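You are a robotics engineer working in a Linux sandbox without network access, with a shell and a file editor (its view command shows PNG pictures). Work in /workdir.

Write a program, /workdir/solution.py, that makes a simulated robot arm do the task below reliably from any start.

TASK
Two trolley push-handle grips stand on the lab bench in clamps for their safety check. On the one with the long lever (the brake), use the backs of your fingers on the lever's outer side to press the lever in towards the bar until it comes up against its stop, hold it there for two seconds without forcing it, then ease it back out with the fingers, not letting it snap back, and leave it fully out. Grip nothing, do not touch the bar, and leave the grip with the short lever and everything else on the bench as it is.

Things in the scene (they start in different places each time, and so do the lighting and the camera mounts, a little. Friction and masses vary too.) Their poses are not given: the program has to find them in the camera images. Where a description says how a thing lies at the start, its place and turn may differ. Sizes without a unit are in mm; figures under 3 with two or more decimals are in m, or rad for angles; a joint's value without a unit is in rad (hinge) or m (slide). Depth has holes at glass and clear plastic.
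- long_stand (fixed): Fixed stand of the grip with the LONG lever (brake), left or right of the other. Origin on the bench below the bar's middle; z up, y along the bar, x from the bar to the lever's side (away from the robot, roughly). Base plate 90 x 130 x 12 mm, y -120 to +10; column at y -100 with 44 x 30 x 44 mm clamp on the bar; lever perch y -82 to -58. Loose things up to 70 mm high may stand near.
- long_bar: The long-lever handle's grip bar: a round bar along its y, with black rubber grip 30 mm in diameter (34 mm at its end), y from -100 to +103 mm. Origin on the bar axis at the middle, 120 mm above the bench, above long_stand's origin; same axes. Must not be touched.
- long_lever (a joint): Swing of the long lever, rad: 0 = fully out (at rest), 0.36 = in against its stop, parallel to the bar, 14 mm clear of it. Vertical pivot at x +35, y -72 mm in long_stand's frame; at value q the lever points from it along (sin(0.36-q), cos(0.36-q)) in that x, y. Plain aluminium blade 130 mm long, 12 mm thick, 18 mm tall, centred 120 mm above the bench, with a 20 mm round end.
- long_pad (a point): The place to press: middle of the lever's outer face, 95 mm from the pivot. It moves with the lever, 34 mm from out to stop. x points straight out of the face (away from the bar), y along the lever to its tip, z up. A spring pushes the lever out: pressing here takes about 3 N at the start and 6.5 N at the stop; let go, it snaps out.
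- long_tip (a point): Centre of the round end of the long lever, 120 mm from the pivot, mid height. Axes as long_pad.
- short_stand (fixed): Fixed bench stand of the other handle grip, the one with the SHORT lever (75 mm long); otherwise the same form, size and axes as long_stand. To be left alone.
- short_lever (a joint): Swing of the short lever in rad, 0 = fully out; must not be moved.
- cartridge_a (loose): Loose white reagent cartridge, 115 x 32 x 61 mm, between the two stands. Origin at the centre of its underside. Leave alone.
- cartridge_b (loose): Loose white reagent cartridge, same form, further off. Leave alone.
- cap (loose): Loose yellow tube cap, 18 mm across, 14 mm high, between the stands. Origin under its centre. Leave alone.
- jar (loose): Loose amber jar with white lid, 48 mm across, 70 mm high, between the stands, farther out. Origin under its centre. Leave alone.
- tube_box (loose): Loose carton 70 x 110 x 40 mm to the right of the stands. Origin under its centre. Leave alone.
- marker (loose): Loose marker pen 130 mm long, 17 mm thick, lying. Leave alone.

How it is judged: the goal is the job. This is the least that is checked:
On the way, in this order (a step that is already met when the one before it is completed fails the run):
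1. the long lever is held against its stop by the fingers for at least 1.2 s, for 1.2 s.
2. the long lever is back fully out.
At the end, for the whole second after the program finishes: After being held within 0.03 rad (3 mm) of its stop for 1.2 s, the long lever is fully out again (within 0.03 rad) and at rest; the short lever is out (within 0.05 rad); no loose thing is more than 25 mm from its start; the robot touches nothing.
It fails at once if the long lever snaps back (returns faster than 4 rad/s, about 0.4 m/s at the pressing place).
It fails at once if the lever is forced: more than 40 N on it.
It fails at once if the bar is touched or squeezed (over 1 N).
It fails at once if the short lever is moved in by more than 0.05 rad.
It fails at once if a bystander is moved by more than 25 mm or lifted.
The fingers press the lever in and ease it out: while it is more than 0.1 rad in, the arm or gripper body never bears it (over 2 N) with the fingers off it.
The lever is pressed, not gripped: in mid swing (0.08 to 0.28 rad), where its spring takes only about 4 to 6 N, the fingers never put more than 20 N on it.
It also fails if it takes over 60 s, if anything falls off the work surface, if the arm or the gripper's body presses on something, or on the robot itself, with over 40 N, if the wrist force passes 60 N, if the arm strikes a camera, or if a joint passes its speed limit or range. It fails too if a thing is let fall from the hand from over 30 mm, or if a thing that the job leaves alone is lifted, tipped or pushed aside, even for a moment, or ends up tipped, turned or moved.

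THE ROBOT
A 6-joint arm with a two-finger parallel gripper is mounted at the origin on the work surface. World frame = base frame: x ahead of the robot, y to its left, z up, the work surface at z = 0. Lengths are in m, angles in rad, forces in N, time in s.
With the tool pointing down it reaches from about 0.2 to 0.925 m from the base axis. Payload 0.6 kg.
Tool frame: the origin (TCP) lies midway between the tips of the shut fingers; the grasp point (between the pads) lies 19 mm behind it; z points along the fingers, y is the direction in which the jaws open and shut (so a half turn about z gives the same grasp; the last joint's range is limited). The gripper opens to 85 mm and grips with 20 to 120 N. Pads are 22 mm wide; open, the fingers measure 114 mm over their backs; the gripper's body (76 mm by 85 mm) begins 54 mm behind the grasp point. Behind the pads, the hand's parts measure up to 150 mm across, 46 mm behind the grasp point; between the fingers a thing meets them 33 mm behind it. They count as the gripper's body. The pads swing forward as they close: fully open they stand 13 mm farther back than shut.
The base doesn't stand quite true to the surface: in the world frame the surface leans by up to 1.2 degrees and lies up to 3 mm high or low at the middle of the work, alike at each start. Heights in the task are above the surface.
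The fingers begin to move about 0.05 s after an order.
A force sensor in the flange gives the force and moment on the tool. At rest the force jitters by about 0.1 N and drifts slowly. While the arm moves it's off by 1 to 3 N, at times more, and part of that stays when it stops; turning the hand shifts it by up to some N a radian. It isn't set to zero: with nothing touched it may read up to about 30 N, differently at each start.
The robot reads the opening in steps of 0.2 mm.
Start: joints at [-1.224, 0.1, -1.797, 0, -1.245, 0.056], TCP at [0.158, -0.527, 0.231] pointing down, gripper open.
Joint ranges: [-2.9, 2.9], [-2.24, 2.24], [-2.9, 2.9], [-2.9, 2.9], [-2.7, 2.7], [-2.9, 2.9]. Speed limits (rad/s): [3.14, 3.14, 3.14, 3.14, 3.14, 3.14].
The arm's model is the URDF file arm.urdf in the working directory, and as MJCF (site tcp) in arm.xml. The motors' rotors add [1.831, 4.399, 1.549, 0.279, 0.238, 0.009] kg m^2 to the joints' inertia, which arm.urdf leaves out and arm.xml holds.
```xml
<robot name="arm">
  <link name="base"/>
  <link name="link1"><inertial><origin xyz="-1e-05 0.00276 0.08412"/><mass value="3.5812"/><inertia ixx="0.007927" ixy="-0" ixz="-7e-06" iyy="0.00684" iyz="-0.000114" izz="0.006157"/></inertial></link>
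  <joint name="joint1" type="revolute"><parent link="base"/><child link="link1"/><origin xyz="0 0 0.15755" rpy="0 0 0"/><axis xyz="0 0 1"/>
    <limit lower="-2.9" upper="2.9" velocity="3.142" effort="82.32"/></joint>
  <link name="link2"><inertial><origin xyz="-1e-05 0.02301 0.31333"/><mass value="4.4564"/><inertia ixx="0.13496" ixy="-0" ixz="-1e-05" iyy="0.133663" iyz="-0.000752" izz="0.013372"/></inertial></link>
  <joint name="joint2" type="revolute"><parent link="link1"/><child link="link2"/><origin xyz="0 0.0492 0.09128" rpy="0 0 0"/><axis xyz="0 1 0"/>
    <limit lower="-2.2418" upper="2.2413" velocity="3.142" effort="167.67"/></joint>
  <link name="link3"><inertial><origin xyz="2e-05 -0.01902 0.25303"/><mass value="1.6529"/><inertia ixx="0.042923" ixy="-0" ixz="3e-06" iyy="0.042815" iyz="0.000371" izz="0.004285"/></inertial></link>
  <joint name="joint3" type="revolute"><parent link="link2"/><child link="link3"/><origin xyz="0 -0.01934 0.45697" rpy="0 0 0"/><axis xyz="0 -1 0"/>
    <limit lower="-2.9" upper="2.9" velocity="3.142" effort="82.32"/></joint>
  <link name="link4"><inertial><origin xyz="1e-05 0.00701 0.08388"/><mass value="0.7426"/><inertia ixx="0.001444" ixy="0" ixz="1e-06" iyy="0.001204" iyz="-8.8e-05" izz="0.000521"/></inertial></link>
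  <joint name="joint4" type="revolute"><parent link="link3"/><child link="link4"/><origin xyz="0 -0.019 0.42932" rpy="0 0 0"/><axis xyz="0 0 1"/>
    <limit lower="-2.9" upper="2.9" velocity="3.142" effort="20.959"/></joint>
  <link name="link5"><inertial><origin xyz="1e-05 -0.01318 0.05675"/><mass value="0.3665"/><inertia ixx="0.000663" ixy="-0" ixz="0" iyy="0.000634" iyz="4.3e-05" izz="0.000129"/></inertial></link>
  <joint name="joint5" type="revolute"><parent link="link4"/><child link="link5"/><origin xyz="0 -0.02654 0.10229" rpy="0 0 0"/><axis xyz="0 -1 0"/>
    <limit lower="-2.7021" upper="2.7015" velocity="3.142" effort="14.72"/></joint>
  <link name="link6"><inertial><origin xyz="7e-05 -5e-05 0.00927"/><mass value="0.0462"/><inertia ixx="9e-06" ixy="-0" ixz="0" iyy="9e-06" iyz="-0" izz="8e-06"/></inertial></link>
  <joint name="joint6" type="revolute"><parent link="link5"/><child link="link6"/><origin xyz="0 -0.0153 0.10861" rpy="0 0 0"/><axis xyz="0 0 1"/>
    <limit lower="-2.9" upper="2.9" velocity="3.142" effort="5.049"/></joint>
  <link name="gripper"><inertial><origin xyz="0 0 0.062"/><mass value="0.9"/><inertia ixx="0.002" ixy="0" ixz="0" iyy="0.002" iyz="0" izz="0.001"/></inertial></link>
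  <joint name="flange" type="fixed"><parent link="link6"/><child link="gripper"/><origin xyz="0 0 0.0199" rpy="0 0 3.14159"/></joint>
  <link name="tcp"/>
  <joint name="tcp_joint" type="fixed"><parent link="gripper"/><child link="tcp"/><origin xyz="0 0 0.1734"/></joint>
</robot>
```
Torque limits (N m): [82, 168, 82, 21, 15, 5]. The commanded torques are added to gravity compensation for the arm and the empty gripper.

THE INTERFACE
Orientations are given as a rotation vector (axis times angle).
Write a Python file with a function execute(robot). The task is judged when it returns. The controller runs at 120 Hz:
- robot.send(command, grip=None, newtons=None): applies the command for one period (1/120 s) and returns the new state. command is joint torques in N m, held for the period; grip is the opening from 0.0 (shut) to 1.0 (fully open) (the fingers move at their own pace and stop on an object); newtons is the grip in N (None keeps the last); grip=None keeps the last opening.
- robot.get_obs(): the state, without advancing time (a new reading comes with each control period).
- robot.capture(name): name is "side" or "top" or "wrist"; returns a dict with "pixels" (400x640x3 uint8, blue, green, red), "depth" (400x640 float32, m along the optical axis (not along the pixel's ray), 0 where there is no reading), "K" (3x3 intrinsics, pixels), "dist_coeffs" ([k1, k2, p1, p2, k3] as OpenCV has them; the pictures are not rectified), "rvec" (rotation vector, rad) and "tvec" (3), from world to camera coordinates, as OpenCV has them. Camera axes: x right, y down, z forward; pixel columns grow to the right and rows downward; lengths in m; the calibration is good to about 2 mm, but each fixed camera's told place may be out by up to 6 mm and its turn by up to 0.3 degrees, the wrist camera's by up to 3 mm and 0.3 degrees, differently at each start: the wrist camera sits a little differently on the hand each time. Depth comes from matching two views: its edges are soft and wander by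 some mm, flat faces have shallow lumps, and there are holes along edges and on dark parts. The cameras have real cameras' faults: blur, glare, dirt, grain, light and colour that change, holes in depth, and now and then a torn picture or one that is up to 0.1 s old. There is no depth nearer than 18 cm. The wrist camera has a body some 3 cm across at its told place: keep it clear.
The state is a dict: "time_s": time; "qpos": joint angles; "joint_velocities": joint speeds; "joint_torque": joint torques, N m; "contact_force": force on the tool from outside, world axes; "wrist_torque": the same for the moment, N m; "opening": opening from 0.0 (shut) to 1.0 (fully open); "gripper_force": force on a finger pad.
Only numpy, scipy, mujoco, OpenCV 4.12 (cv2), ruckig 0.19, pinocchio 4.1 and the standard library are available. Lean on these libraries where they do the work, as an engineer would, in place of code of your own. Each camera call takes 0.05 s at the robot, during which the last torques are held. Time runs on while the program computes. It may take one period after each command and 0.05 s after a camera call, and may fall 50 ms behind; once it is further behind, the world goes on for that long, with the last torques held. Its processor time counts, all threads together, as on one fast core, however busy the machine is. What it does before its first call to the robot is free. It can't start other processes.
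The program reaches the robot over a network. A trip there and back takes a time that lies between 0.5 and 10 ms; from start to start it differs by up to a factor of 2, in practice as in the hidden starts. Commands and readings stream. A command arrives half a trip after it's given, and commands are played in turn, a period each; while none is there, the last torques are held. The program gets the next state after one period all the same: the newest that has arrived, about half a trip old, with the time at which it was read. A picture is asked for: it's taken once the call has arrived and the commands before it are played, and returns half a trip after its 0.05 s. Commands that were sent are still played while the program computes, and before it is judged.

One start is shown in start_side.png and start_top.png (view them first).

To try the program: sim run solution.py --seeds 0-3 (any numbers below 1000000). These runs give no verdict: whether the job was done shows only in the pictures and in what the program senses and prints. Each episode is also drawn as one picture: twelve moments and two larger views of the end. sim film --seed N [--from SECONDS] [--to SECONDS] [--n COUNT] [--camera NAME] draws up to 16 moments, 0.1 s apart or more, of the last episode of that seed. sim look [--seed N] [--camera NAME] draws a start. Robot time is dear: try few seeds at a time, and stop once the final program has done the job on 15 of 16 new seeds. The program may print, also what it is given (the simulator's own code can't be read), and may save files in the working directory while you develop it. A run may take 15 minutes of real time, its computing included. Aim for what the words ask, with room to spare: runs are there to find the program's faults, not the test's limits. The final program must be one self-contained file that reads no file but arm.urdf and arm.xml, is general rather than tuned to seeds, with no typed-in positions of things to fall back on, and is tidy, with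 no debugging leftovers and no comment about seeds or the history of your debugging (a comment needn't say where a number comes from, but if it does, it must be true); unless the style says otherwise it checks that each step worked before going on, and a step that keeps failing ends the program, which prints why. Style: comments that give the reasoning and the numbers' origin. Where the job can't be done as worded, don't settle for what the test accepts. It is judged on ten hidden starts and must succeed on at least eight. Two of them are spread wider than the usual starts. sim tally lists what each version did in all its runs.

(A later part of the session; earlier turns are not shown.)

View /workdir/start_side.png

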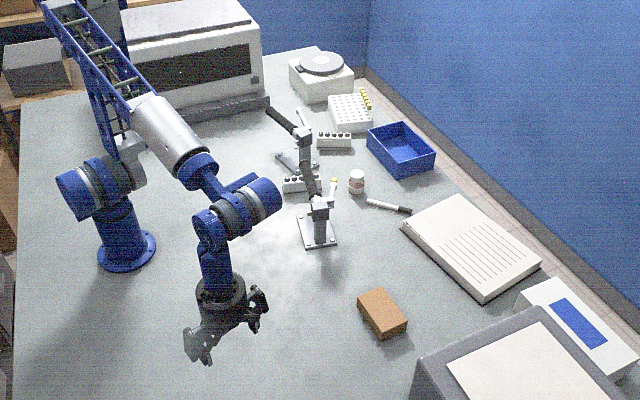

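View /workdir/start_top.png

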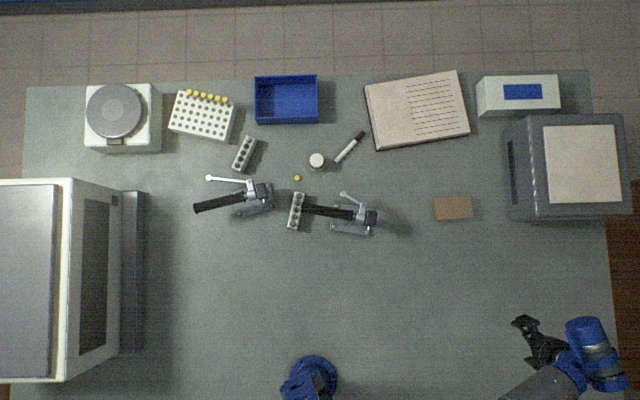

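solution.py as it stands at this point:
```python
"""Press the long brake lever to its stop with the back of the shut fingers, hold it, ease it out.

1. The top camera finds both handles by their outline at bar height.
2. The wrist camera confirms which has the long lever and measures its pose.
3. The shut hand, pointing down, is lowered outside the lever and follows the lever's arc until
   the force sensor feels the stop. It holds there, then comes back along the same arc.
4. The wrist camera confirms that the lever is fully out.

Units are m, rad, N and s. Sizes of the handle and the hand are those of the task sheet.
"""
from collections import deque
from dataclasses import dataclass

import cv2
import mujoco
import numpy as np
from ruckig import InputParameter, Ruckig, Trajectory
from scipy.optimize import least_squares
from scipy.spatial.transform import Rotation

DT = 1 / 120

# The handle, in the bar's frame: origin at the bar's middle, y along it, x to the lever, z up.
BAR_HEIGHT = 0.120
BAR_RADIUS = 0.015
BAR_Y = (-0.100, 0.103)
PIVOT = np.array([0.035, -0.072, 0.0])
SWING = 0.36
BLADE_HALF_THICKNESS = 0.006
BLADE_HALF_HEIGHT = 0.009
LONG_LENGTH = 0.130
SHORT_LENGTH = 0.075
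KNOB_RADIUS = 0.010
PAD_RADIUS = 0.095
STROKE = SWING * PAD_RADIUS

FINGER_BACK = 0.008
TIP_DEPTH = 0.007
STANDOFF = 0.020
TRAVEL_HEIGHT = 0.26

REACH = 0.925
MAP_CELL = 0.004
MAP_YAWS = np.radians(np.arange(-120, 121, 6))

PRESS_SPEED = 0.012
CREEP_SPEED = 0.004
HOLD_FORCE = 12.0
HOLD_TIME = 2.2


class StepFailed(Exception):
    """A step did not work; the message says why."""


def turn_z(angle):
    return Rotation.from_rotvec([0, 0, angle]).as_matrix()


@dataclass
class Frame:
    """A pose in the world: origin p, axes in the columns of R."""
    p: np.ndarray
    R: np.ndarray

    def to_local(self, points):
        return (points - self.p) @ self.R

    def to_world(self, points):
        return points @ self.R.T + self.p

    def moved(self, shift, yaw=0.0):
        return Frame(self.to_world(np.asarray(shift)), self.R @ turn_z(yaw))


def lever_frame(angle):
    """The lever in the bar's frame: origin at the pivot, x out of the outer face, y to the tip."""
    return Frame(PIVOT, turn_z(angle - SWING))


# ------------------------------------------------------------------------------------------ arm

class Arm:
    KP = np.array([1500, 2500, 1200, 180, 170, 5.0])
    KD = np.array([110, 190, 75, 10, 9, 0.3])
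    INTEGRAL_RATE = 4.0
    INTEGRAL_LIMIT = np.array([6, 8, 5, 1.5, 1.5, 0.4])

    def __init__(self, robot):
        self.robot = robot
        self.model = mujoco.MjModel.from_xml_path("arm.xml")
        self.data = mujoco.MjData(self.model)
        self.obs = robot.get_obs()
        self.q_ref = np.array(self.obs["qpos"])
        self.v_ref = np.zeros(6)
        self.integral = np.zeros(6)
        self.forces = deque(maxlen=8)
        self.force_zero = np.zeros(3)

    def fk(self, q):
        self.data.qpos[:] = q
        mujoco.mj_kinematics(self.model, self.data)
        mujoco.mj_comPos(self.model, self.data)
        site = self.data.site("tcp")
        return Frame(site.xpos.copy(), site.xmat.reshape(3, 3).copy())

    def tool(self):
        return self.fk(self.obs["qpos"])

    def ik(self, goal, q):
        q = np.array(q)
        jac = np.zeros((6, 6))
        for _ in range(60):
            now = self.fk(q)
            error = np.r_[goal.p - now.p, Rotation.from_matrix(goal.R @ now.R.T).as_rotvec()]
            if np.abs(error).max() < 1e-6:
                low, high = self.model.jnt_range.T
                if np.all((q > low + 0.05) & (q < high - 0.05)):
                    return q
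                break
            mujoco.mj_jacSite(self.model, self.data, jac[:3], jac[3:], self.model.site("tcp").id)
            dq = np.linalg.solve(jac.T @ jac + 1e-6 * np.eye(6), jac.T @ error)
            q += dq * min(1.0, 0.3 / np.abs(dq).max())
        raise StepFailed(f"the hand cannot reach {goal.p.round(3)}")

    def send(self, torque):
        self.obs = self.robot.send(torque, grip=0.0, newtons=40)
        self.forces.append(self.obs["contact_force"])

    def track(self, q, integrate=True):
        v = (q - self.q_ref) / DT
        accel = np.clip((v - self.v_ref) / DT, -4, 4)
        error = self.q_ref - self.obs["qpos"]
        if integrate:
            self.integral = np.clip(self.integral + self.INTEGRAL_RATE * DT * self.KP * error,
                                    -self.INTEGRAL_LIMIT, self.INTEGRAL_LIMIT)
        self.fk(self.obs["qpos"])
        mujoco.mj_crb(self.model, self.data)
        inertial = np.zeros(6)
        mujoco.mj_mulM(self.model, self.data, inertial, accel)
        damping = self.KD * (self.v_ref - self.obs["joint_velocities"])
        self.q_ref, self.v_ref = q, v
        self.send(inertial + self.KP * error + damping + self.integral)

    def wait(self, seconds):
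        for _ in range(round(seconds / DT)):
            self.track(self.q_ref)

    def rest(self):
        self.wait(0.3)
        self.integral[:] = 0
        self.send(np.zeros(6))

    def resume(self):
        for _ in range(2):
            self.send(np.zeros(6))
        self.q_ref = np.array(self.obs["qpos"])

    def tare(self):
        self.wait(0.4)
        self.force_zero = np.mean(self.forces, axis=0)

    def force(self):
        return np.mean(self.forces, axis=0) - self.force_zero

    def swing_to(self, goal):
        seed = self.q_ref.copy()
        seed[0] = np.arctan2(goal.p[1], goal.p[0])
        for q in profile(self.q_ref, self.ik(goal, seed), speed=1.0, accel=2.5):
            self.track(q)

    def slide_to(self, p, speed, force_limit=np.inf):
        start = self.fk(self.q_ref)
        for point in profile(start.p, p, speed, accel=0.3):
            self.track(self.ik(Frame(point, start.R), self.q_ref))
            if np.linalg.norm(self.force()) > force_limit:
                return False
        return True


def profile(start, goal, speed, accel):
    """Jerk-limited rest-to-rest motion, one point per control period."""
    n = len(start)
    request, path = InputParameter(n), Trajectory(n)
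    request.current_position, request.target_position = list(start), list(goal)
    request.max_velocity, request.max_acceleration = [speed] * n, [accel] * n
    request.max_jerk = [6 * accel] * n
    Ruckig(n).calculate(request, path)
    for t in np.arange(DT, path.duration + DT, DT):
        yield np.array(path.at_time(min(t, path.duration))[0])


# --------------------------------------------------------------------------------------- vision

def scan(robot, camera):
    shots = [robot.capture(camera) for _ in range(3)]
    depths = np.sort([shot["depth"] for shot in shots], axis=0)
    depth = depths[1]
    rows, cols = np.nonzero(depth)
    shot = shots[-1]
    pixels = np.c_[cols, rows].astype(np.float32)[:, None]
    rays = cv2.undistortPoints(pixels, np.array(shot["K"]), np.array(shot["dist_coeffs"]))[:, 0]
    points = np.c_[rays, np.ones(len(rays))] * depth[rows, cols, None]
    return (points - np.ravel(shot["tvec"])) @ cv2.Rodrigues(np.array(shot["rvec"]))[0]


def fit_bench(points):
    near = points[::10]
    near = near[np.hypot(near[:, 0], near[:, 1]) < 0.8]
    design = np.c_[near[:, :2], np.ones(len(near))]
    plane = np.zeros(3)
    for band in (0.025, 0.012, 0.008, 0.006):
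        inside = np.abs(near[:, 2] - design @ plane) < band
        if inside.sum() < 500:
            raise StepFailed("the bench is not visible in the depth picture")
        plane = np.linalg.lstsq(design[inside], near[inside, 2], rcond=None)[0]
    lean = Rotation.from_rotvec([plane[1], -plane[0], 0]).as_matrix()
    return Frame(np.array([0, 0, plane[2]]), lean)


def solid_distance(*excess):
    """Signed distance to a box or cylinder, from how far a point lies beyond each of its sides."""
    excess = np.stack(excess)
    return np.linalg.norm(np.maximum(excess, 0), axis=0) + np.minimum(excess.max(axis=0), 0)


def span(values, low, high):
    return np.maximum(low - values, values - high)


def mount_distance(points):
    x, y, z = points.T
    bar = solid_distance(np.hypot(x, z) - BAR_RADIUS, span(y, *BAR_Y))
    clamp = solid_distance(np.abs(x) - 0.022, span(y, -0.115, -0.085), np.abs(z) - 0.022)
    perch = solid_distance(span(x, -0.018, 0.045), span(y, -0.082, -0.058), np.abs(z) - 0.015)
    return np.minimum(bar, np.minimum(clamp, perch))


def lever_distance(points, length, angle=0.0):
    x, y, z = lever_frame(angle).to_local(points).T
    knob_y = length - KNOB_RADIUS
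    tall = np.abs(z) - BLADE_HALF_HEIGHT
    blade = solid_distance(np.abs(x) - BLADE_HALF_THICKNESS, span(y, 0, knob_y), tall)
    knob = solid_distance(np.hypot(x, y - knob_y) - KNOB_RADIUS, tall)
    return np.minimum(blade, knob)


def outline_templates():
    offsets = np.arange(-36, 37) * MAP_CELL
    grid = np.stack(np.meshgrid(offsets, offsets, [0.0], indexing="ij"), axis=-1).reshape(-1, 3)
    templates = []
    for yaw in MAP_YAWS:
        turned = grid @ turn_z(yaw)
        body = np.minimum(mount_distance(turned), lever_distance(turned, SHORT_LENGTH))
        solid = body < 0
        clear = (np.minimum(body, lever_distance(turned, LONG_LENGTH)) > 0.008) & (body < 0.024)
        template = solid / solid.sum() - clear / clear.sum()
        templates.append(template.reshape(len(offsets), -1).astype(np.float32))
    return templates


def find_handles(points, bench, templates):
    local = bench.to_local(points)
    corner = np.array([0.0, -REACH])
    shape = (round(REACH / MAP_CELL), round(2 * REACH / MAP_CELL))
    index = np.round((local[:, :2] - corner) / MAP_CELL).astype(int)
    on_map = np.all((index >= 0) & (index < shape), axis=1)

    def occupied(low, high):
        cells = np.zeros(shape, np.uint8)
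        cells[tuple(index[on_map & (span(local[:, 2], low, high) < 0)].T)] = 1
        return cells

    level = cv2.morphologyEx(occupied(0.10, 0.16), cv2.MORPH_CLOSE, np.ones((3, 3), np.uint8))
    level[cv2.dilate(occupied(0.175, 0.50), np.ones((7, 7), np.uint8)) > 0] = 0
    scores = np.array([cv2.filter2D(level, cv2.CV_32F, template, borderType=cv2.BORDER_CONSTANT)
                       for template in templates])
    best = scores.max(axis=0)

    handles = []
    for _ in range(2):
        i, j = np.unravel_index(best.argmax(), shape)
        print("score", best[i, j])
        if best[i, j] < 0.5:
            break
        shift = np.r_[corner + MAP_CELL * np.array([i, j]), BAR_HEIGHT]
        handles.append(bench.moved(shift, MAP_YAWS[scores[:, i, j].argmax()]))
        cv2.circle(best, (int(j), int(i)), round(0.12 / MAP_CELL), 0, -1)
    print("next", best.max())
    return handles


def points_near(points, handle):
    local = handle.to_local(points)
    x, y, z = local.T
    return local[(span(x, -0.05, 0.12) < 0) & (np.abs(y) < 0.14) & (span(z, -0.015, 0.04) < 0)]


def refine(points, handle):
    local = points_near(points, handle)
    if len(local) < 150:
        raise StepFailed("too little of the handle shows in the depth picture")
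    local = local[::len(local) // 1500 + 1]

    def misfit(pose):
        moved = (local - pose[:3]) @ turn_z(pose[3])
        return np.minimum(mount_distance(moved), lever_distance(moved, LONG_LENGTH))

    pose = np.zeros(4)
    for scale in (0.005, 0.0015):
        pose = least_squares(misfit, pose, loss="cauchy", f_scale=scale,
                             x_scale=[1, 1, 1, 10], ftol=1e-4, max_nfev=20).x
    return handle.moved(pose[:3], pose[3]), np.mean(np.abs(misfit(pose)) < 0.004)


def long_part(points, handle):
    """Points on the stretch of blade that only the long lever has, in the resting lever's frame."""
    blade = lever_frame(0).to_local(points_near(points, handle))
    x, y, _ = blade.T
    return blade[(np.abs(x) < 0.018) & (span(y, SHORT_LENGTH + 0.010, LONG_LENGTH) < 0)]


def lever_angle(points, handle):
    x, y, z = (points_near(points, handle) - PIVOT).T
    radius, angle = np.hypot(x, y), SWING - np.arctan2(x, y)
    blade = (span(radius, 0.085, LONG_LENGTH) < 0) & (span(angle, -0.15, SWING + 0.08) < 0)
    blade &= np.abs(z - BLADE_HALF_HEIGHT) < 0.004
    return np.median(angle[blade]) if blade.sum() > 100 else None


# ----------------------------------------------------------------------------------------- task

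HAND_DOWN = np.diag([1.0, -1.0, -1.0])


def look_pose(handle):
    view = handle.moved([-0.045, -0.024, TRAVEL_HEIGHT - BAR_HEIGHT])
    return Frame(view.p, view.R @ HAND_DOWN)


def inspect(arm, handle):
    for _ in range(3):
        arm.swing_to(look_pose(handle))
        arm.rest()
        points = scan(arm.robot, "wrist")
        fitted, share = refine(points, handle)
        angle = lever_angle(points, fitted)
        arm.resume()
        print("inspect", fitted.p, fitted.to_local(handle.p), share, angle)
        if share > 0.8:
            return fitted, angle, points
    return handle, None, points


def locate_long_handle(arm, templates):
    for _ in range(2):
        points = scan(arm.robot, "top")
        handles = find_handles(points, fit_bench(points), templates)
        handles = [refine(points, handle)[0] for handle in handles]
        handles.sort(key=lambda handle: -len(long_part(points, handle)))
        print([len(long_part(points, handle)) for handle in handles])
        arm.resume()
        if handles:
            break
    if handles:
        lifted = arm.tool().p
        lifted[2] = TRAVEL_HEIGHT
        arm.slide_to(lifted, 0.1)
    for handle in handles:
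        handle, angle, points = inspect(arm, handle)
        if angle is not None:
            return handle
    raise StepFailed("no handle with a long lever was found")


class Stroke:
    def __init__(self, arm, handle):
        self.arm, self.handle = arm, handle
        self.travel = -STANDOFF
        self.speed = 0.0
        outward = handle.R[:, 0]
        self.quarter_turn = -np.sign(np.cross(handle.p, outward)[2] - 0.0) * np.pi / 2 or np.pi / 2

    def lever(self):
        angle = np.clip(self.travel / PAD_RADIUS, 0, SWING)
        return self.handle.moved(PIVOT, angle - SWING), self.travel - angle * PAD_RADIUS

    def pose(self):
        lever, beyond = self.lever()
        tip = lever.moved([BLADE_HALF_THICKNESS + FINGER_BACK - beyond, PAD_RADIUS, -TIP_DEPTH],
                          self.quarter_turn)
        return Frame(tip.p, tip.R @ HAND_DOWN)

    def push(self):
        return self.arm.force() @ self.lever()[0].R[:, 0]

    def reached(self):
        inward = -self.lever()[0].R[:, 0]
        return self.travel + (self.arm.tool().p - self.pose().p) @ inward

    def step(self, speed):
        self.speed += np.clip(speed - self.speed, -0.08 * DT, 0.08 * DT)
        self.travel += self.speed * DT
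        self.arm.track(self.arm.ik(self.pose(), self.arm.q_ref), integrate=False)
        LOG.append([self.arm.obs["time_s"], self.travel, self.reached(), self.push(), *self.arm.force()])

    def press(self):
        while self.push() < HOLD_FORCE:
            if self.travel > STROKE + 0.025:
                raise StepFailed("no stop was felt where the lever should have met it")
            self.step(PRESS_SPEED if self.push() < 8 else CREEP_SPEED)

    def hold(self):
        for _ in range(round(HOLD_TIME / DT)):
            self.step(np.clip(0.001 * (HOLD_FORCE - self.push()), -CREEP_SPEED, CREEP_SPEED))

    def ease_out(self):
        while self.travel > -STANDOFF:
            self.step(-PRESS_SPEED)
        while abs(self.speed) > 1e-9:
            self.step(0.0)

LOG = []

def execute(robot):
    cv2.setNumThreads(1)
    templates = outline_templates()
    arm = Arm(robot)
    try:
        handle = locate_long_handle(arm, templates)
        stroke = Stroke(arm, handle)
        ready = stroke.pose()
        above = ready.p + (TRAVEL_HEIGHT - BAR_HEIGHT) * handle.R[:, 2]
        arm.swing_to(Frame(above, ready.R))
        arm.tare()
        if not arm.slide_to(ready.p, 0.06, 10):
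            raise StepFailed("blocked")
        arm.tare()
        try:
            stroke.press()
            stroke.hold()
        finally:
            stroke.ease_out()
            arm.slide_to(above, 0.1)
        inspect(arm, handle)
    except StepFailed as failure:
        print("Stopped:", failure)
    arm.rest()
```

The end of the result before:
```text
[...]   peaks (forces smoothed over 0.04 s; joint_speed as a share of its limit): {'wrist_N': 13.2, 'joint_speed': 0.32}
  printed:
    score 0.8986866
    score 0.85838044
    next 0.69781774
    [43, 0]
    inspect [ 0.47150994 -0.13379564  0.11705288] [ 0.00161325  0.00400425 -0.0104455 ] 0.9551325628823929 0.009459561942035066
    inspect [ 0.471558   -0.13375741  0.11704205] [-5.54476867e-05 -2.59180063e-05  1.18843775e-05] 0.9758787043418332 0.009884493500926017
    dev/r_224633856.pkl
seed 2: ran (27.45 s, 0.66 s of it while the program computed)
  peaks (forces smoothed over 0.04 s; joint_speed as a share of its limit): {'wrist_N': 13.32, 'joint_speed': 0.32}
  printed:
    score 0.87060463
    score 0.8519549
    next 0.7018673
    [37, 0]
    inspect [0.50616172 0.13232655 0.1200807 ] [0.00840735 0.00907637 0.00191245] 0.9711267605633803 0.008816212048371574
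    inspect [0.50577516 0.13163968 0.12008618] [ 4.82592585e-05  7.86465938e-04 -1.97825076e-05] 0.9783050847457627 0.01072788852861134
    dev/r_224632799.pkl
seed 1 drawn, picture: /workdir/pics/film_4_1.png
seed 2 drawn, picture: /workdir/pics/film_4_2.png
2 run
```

```bash
cd /workdir; cat > dev/pl.py <<'E'
import pickle,sys,numpy as np,cv2
ims=[]
for f in sys.argv[1:]:
    D=pickle.load(open(f,'rb')); L=np.array(D['LOG']); im=np.full((400,1400,3),255,np.uint8)
    for F in range(0,16,2): cv2.line(im,(0,360-F*24),(1400,360-F*24),(220,)*3); cv2.putText(im,str(F),(0,360-F*24),0,.4,(0,0,0))
    for s in range(-20,50,10): cv2.line(im,(30+(s+20)*9,0),(30+(s+20)*9,400),(220,)*3); cv2.putText(im,str(s),(30+(s+20)*9,395),0,.4,(0,0,0))
    cv2.polylines(im,[np.c_[30+(L[:,2]*1e3+20)*9,360-L[:,3]*24].astype(np.int32)],0,(255,0,0))
    t=700+(L[:,0]-L[0,0])*45
    for y,c in ((L[:,3]*24,(255,0,0)),(L[:,6]*24,(0,160,0)),((L[:,1]*1e3+20)*5,(0,0,0)),((L[:,2]*1e3+20)*5,(0,0,255))): cv2.polylines(im,[np.c_[t,360-y].astype(np.int32)],0,c)
    ims.append(im)
cv2.imwrite('dev/o.png',np.vstack(ims))
E
python dev/pl.py dev/r_224633856.pkl dev/r_224632799.pkl; sim film --seed 1 --from 10 --to 22 --n 6 --camera wrist
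```

View /workdir/dev/o.png

View /workdir/pics/film_4_1.png

```text
picture: /workdir/pics/part_0_1.png
```

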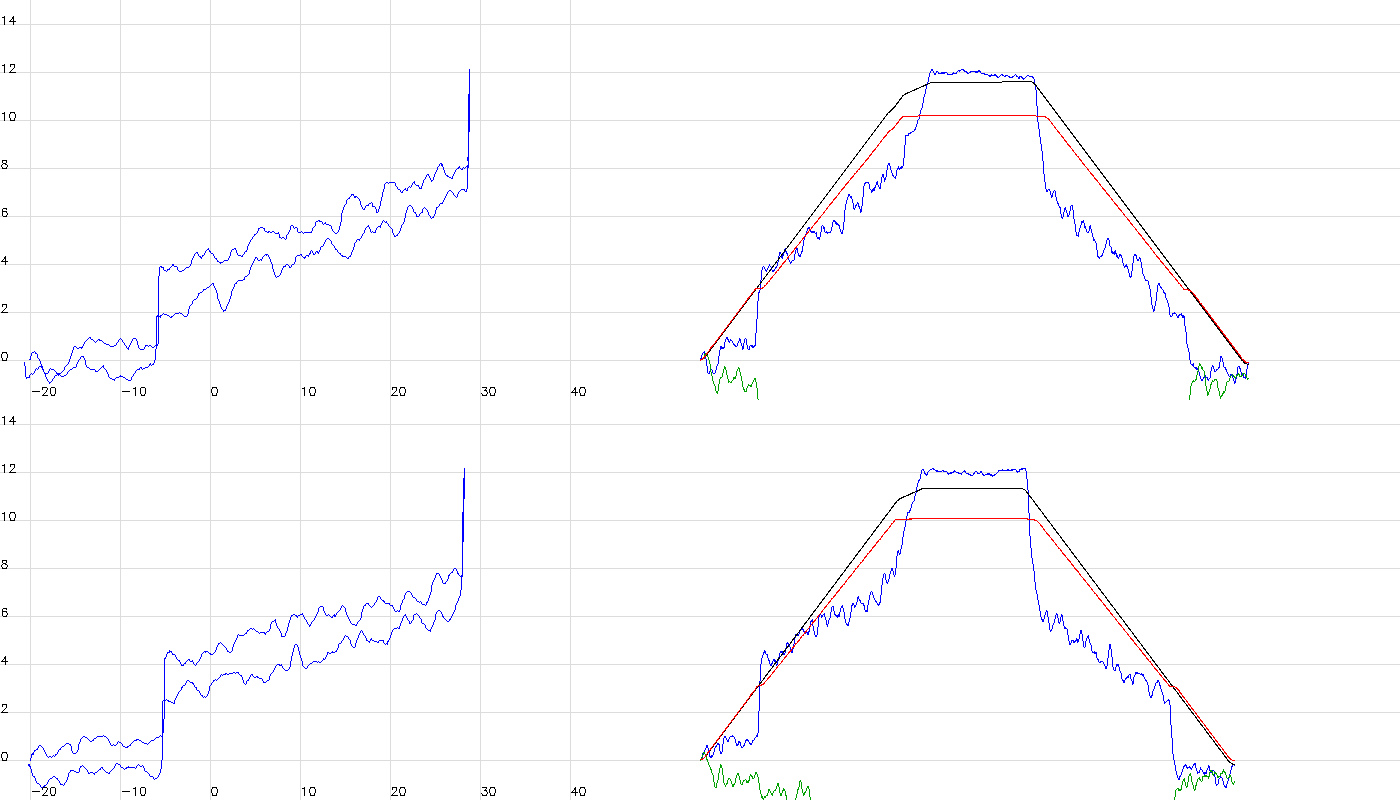

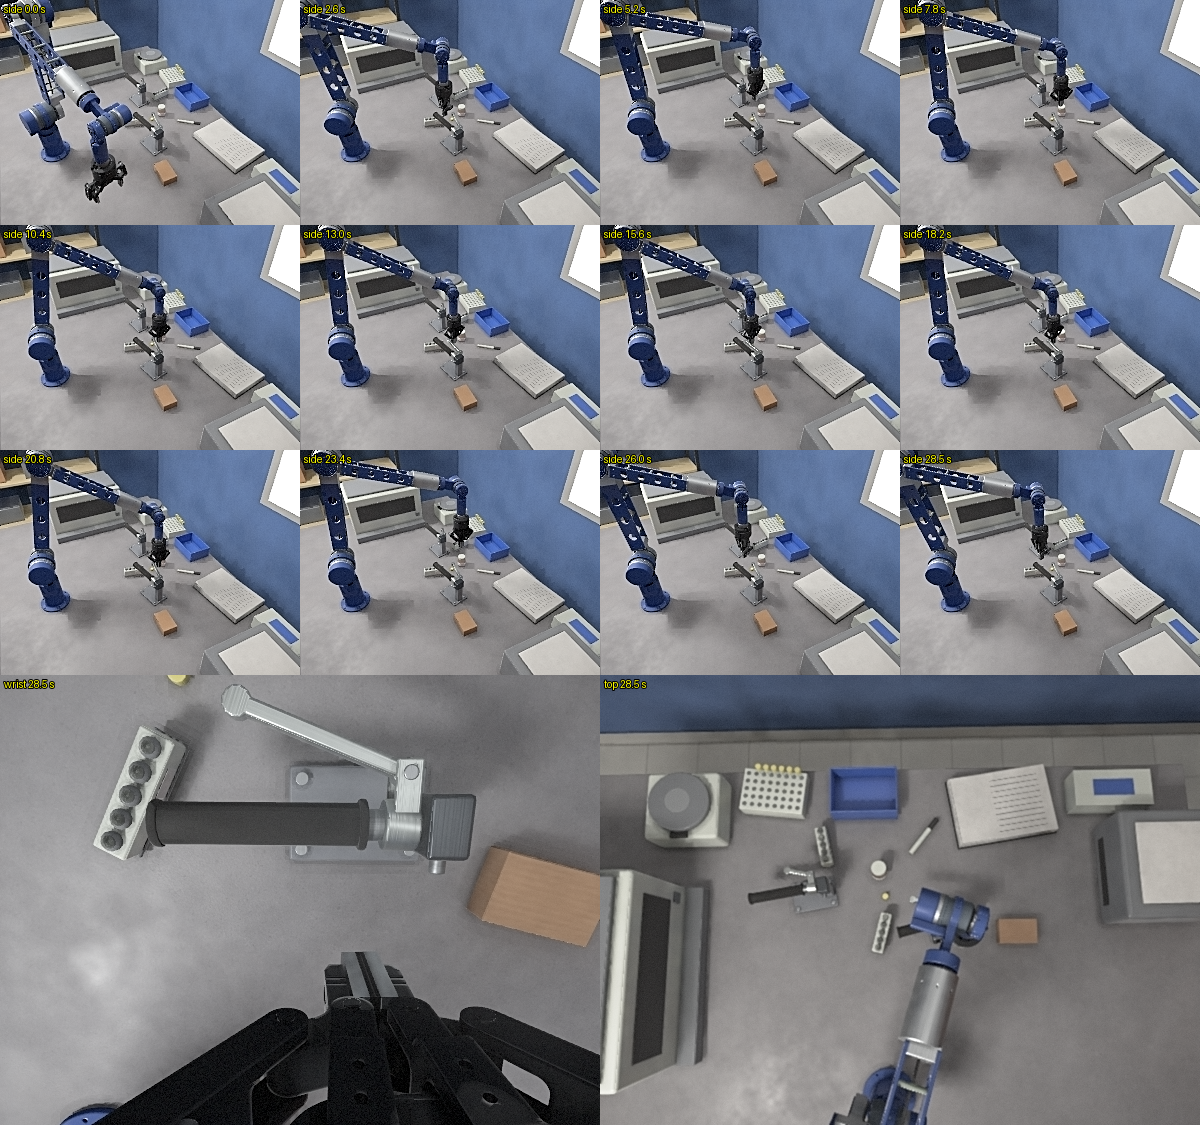

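```bash
cd /workdir; python - <<'E'
import pickle,numpy as np,sys
sys.path.insert(0,'.')
from solution import *
np.set_printoptions(precision=2,suppress=True,linewidth=200)
class Rb:
    def get_obs(s): return dict(qpos=np.zeros(6))
A=Arm(Rb())
for f in ['dev/r_224633856.pkl','dev/r_224632799.pkl']:
    D=pickle.load(open(f,'rb')); L=np.array(D['LOG']); O=[o for c,o in D['L']]; T=np.array([o['time_s'] for o in O])
    i0=np.searchsorted(T,L[0,0]); M=np.array([o['wrist_torque'] for o in O]); M0=M[i0-20:i0].mean(0)
    for r in L[::60]:
        i=np.searchsorted(T,r[0]); t=A.fk(O[i]['qpos'])
        print(r[0].round(1),r[1:3]*1e3,'Ftool',t.R.T@r[4:7],'M',t.R.T@(M[i-8:i].mean(0)-M0),'z',(t.p[2]*1e3).round(1),t.R[:,2]*100,O[i]['opening'],round(O[i]['gripper_force'],1))
E
```

View /workdir/pics/part_0_1.png

```text
9.6 [-19.99 -20.  ] Ftool [-0.04 -0.01  0.01] M [0. 0. 0.] z 111.2 [  0.68   1.91 -99.98] 0.0 0.0
10.1 [-14.75 -14.51] Ftool [-0.17 -0.51  0.62] M [ 0.01 -0.01 -0.01] z 110.3 [  0.51   1.94 -99.98] 0.0 0.0
10.6 [-8.75 -8.49] Ftool [-0.65 -0.89  1.34] M [ 0.01 -0.02 -0.01] z 110.2 [  0.5    1.94 -99.98] 0.0 0.0
11.1 [-2.75 -4.58] Ftool [-0.68 -3.75  3.33] M [ 0.6  -0.03 -0.02] z 110.4 [  1.1    1.87 -99.98] -0.0 1.6
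11.6 [3.25 1.02] Ftool [-0.81 -4.03  3.62] M [ 0.72 -0.12 -0.01] z 110.4 [  1.22   1.92 -99.97] -0.0 1.9
12.1 [9.25 6.64] Ftool [-0.7  -5.33  4.01] M [ 0.82 -0.1  -0.  ] z 110.4 [  1.33   1.93 -99.97] -0.0 2.2
12.6 [15.25 12.33] Ftool [-1.44 -5.73  3.61] M [ 0.92 -0.1   0.01] z 110.4 [  1.41   1.96 -99.97] -0.0 2.5
13.1 [21.25 17.85] Ftool [-0.09 -6.5   4.7 ] M [1.01 0.09 0.02] z 110.4 [  1.53   1.94 -99.97] -0.0 2.7
13.6 [27.25 23.46] Ftool [ 0.78 -7.08  5.56] M [1.1  0.13 0.03] z 110.4 [  1.61   1.92 -99.97] -0.0 2.9
14.1 [32.74 28.65] Ftool [ 0.14 -8.02  5.43] M [1.18 0.1  0.04] z 110.4 [  1.68   1.96 -99.97] -0.0 3.2
14.6 [34.94 28.83] Ftool [ -0.09 -11.03   8.12] M [1.79 0.1  0.06] z 110.5 [  2.25   2.02 -99.95] -0.0 4.9
15.1 [35.54 28.84] Ftool [  0.1  -11.78   8.43] M [1.94 0.12 0.07] z 110.5 [  2.41   2.04 -99.95] -0.0 5.2
15.6 [35.54 28.86] Ftool [  0.15 -11.84   8.63] M [1.96 0.1  0.07] z 110.5 [  2.42   2.04 -99.95] -0.0 5.2
16.1 [35.57 28.86] Ftool [ -0.02 -11.7    8.5 ] M [1.97 0.08 0.07] z 110.5 [  2.42   2.04 -99.95] -0.0 5.3
16.6 [35.65 28.87] Ftool [ -0.   -11.73   8.74] M [1.98 0.09 0.07] z 110.5 [  2.44   2.04 -99.95] -0.0 5.3
17.1 [34.49 28.74] Ftool [ -0.67 -10.09   8.35] M [1.78 0.   0.09] z 110.5 [  2.39   2.06 -99.95] -0.0 4.2
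17.6 [28.49 25.2 ] Ftool [-1.05 -6.32  5.4 ] M [ 1.04 -0.04  0.09] z 110.4 [  1.74   2.16 -99.96] -0.0 2.7
18.1 [22.49 19.46] Ftool [ 0.1  -5.68  4.97] M [0.94 0.08 0.07] z 110.4 [  1.69   2.17 -99.96] -0.0 2.5
18.6 [16.49 13.83] Ftool [-0.17 -4.67  4.96] M [0.85 0.07 0.05] z 110.4 [  1.6    2.14 -99.96] -0.0 2.2
19.1 [10.49  8.22] Ftool [ 0.55 -3.82  4.69] M [0.77 0.08 0.03] z 110.4 [  1.5    2.11 -99.97] -0.0 2.0
19.6 [4.49 2.53] Ftool [ 0.96 -2.87  3.78] M [0.65 0.22 0.01] z 110.5 [  1.39   2.   -99.97] -0.0 1.7
20.1 [-1.51 -3.06] Ftool [ 0.96 -1.85  3.46] M [0.53 0.24 0.01] z 110.6 [  1.28   1.97 -99.97] -0.0 1.4
20.6 [-7.51 -7.16] Ftool [0.36 0.35 0.86] M [-0.   -0.01  0.01] z 110.5 [  0.73   2.05 -99.98] 0.0 0.0
21.1 [-13.51 -13.17] Ftool [0.14 0.42 0.98] M [-0.   -0.01  0.02] z 110.5 [  0.73   2.05 -99.98] 0.0 0.0
21.6 [-19.51 -19.2 ] Ftool [-0.29  0.38  0.7 ] M [-0.   -0.01  0.01] z 110.6 [  0.74   2.05 -99.98] 0.0 0.0
9.6 [-19.99 -19.97] Ftool [ 0. -0. -0.] M [-0. -0. -0.] z 113.5 [  1.12   1.45 -99.98] 0.0 0.0
10.1 [-14.75 -14.66] Ftool [0.39 0.49 0.42] M [ 0.01 -0.   -0.01] z 112.6 [  0.96   1.42 -99.99] 0.0 0.0
10.6 [-8.75 -8.62] Ftool [0.06 0.73 0.82] M [ 0.01 -0.   -0.  ] z 112.6 [  0.96   1.43 -99.99] 0.0 0.0
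11.1 [-2.75 -3.84] Ftool [-0.34  4.35  1.45] M [-0.58 -0.1  -0.02] z 112.7 [  1.2    1.38 -99.98] -0.0 1.7
11.6 [3.25 1.72] Ftool [-0.78  4.71  1.98] M [-0.72 -0.17 -0.04] z 112.7 [  1.23   1.29 -99.98] -0.0 2.0
12.1 [9.25 7.32] Ftool [-0.7   5.77  2.19] M [-0.83 -0.22 -0.05] z 112.8 [  1.32   1.25 -99.98] -0.0 2.3
12.6 [15.25 12.95] Ftool [-1.32  6.06  2.58] M [-0.95 -0.26 -0.04] z 112.9 [  1.42   1.21 -99.98] -0.0 2.6
13.1 [21.25 18.56] Ftool [-0.97  6.68  2.87] M [-1.04 -0.32 -0.05] z 112.9 [  1.53   1.19 -99.98] -0.0 2.9
13.6 [27.25 24.2 ] Ftool [-1.67  6.59  3.36] M [-1.15 -0.37 -0.05] z 112.9 [  1.64   1.18 -99.98] -0.0 3.2
14.1 [32.48 28.13] Ftool [-1.82  9.11  5.1 ] M [-1.56 -0.44 -0.06] z 113.1 [  1.98   1.1  -99.97] -0.0 4.4
14.6 [34.3  28.27] Ftool [-1.88 11.87  6.49] M [-2.08 -0.51 -0.07] z 113.2 [  2.39   0.98 -99.97] -0.0 5.6
15.1 [34.28 28.27] Ftool [-1.72 11.92  6.54] M [-2.09 -0.51 -0.07] z 113.2 [  2.39   0.98 -99.97] -0.0 5.7
15.6 [34.3  28.28] Ftool [-1.67 11.82  6.5 ] M [-2.1  -0.5  -0.07] z 113.1 [  2.39   0.98 -99.97] -0.0 5.7
16.1 [34.34 28.29] Ftool [-1.72 11.78  6.21] M [-2.11 -0.52 -0.06] z 113.1 [  2.39   0.98 -99.97] -0.0 5.8
16.6 [34.33 28.29] Ftool [-1.77 12.06  6.2 ] M [-2.12 -0.53 -0.07] z 113.1 [  2.4    0.98 -99.97] -0.0 5.8
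17.1 [30.75 27.73] Ftool [-0.58  6.74  5.04] M [-1.17 -0.27 -0.03] z 113.1 [  2.     1.09 -99.97] -0.0 3.2
17.6 [24.75 22.12] Ftool [-0.32  5.74  4.54] M [-1.08 -0.22 -0.03] z 113.0 [  1.89   1.09 -99.98] -0.0 2.9
18.1 [18.75 16.51] Ftool [-0.23  5.11  3.46] M [-0.98 -0.15 -0.03] z 113.0 [  1.79   1.1  -99.98] -0.0 2.6
18.6 [12.75 10.88] Ftool [0.39 3.87 4.32] M [-0.86 -0.1  -0.03] z 112.9 [  1.69   1.12 -99.98] -0.0 2.3
19.1 [6.75 5.23] Ftool [-0.16  3.45  3.84] M [-0.76 -0.05 -0.03] z 112.9 [  1.6    1.15 -99.98] -0.0 2.0
19.6 [ 0.75 -0.4 ] Ftool [0.11 2.62 3.34] M [-0.66  0.01 -0.02] z 112.8 [  1.52   1.19 -99.98] -0.0 1.7
20.1 [-5.25 -5.3 ] Ftool [0.   0.48 1.95] M [-0.21 -0.05 -0.01] z 112.8 [  1.24   1.3  -99.98] -0.0 0.4
20.6 [-11.25 -10.43] Ftool [ 0.39 -0.14  1.22] M [ 0.01  0.   -0.  ] z 113.0 [  1.16   1.46 -99.98] 0.0 0.0
21.1 [-17.25 -16.45] Ftool [ 1.28 -1.03  0.76] M [ 0.   -0.   -0.02] z 112.9 [  1.16   1.45 -99.98] 0.0 0.0
```

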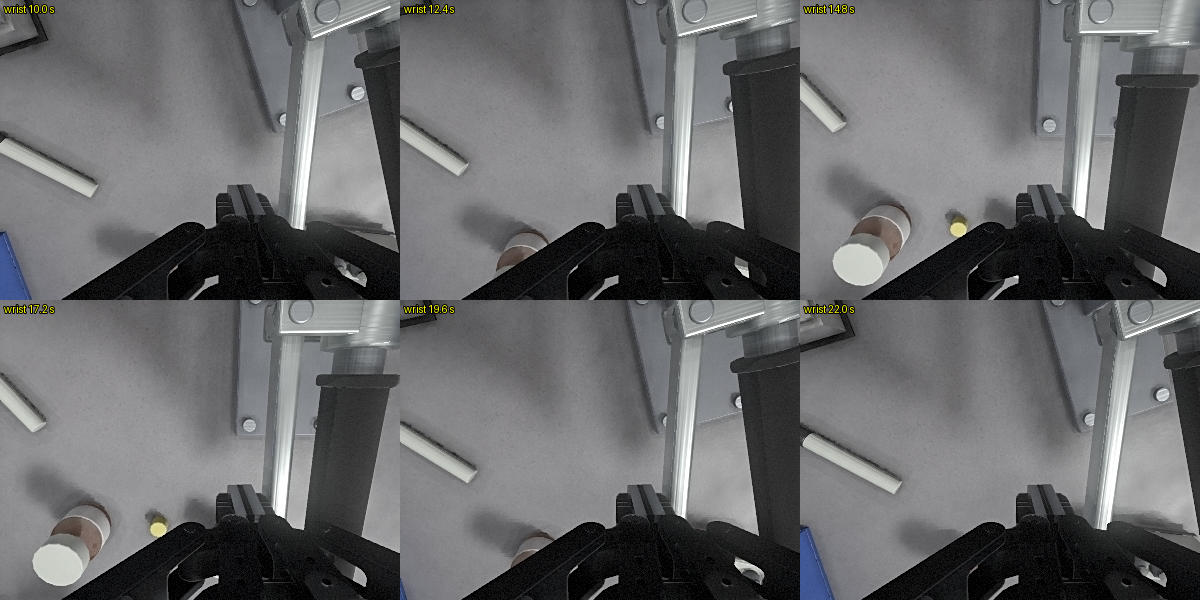

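```bash
cd /workdir; cat solution.py > dev/probe.py; cat >> dev/probe.py <<'E'
def execute(robot):
    global TIP_DEPTH
    cv2.setNumThreads(1); T=outline_templates(); arm=Arm(robot)
    handle=locate_long_handle(arm,T); s=Stroke(arm,handle); s.travel=-.014
    ready=s.pose(); arm.swing_to(Frame(ready.p+.05*handle.R[:,2],ready.R))
    for d in (-5,-2,1,4,7,10,14,18,22,26):
        TIP_DEPTH=d/1000; arm.slide_to(s.pose().p,.06); arm.tare()
        while s.push()<2.5 and s.travel<.01: s.step(.01)
        print(d,'tip depth',round(-handle.to_local(arm.tool().p)[2]*1e3,1),'back',round((FINGER_BACK-s.reached())*1e3,1),arm.obs['gripper_force'])
        while s.travel>-.014: s.step(-.015)
        while abs(s.speed)>1e-9: s.step(0)
E
sim run dev/probe.py --seeds 1
```

```text
seed 1: ran (40.42 s, 0.77 s of it while the program computed)
  peaks (forces smoothed over 0.04 s; joint_speed as a share of its limit): {'wrist_N': 3.7, 'joint_speed': 0.32}
  printed:
    score 0.8986866
    score 0.85838044
    next 0.69781774
    [43, 0]
    inspect [ 0.47158114 -0.13421876  0.11701761] [ 0.00164077  0.00443321 -0.01041786] 0.9609589041095891 0.011077935518921639
    -5 tip depth -4.1 back 6.6 1.1521604284644127
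    -2 tip depth -1.2 back 6.5 1.261901033576578
    1 tip depth 1.8 back 12.6 0.8293535560369492
    4 tip depth 4.8 back 13.5 1.437918970186729
    7 tip depth 7.9 back 13.6 0.7488438673317432
    10 tip depth 10.8 back 13.6 1.4245783165097237
    14 tip depth 14.9 back 13.8 0.8944853022694588
    18 tip depth 18.8 back 13.8 1.3694370165467262
    22 tip depth 22.9 back 13.9 1.1633451282978058
    26 tip depth 26.9 back 14.0 1.384412795305252
seed 1 drawn, picture: /workdir/pics/film_5_1.png
1 run
```

```bash
cd /workdir; python - <<'E'
import pickle,numpy as np,sys
sys.path.insert(0,'.')
from solution import *
np.set_printoptions(precision=3,suppress=True,linewidth=200)
class F:
    def __init__(s,l): s.l=l; s.i=0
    def capture(s,n): s.i+=1; return s.l[s.i%len(s.l)]
for f in ['dev/r_224633856.pkl','dev/r_224632799.pkl']:
    D=pickle.load(open(f,'rb')); P=scan(F([c for n,t,c in D['C'][:3]]),'top')
    for sg in (1,-1):
      for lo,hi in ((.1,.16),(.18,.25),(.25,.6)):
        m=P[(P[:,2]>lo)&(P[:,2]<hi)&(P[:,1]*sg>.42)&(P[:,0]>.33)&(P[:,0]<.7)]
        if len(m): print(sg,lo,np.percentile(m,[1,99],axis=0).ravel())
    g=np.array([o['gripper_force'] for c,o in D['L']]); T=np.array([o['time_s'] for c,o in D['L']]); print(g[(T>3)&(T<10.4)].max(), g[(T>15)&(T<16.5)].std())
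    v=np.array([o['joint_velocities'] for c,o in D['L']]); print(v[(T>15)&(T<16.5)].std(0))
E
for s in 3 4 5 6 7 8 9 10 11; do sim look --seed $s --camera top >/dev/null; done; python -c "
import cv2,numpy as np
I=[cv2.imread(f'/workdir/pics/look_{i}.png')[60:320,60:580] for i in range(4,13)]
cv2.imwrite('/workdir/dev/o.png',np.vstack([np.hstack(I[i:i+3]) for i in (0,3,6)]))"
```

View /workdir/dev/o.png

```text
1 0.1 [0.333 0.583 0.101 0.59  0.598 0.159]
1 0.18 [0.332 0.58  0.181 0.586 0.591 0.25 ]
1 0.25 [0.333 0.584 0.253 0.586 0.739 0.327]
-1 0.1 [ 0.469 -0.905  0.105  0.698 -0.634  0.148]
0.0 0.02930546020816499
[0.001 0.001 0.001 0.001 0.001 0.001]
1 0.1 [0.334 0.57  0.101 0.601 0.592 0.159]
1 0.18 [0.333 0.571 0.181 0.597 0.582 0.25 ]
1 0.25 [0.334 0.573 0.253 0.596 0.717 0.334]
-1 0.1 [ 0.476 -0.913  0.105  0.697 -0.639  0.16 ]
0.0 0.026132341969461383
[0.001 0.001 0.001 0.001 0.001 0.001]
```

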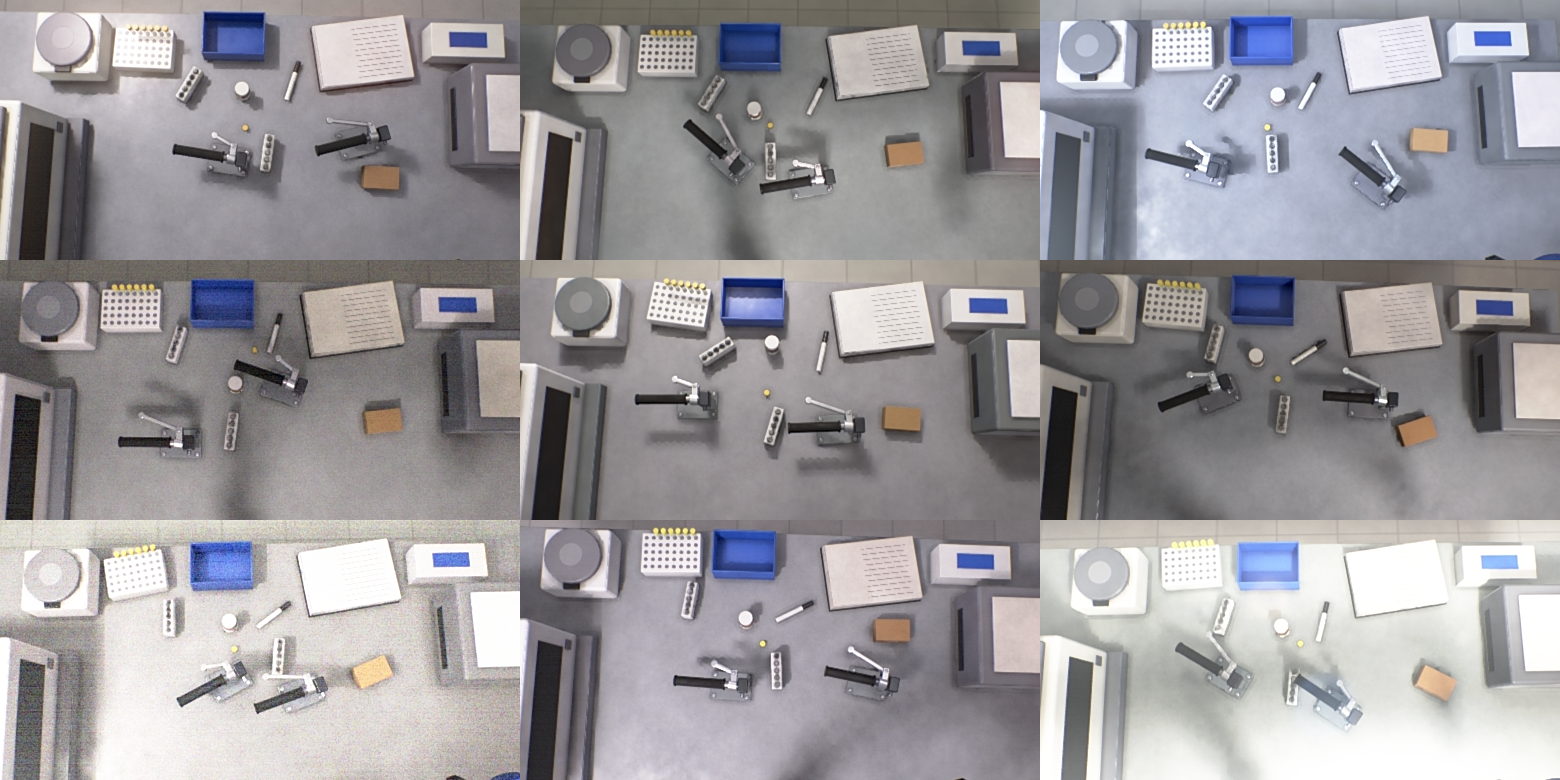

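```bash
cd /workdir; python - <<'E'
import pickle,numpy as np,sys
sys.path.insert(0,'.')
src=open('solution.py').read().replace('for _ in range(2):\n        i, j','for _ in range(5):\n        i, j')
import types; S=types.ModuleType('S'); sys.modules['S']=S; exec(src,S.__dict__); globals().update(S.__dict__)
np.set_printoptions(precision=3,suppress=True,linewidth=200)
class F:
    def __init__(s,l): s.l=l; s.i=0
    def capture(s,n): s.i+=1; return s.l[s.i%len(s.l)]
T=outline_templates()
for f in ['dev/r_224633856.pkl','dev/r_224632799.pkl']:
    D=pickle.load(open(f,'rb')); P=scan(F([c for n,t,c in D['C'][:3]]),'top')
    for h in find_handles(P,fit_bench(P),T):
        h,g=refine(P,h); print(h.p,g,len(long_part(P,h)),len(points_near(P,h)))
    t=np.array([o['time_s'] for c,o in D['L']]); q=np.array([o['qpos'] for c,o in D['L']])
    for i in np.nonzero(np.diff(t)>.05)[0]: print(t[i],t[i+1],(q[min(i+2,len(q)-1)]-q[i-1])*1e3)
E
```

```text
score 0.8986866
score 0.85838044
score 0.69781774
score 0.67765653
score 0.55524343
next 0.5489089
[ 0.472 -0.129  0.107] 0.7963386727688787 43 878
[0.564 0.277 0.115] 0.8015075376884422 0 804
[ 0.487 -0.741  0.121] 0.37551020408163266 183 4348
[ 0.633 -0.652  0.123] 0.4935418082936778 0 2597
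[0.873 0.612 0.114] 0.4879328436516264 0 1523
3.275 3.4333 [ 0.006 -0.014 -0.021 -0.006  0.019 -0.023]
26.7083 26.875 [ 0.008 -0.016 -0.027 -0.003  0.009 -0.009]
score 0.87060463
score 0.8519549
score 0.7018673
score 0.65045
score 0.60710907
next 0.5997378
[ 0.441 -0.28   0.115] 0.7846153846153846 0 857
[0.518 0.137 0.122] 0.8038507821901324 37 843
[ 0.645 -0.657  0.137] 0.5426751592356688 0 2463
[ 0.495 -0.782  0.161] 0.3884514435695538 184 3964
[ 0.758 -0.744  0.162] 0.41875 0 1359
4.025 4.1917 [ 0.009 -0.007 -0.004 -0.011 -0.001  0.002]
25.6 25.7667 [ 0.013  0.005  0.022  0.034 -0.009 -0.007]
```

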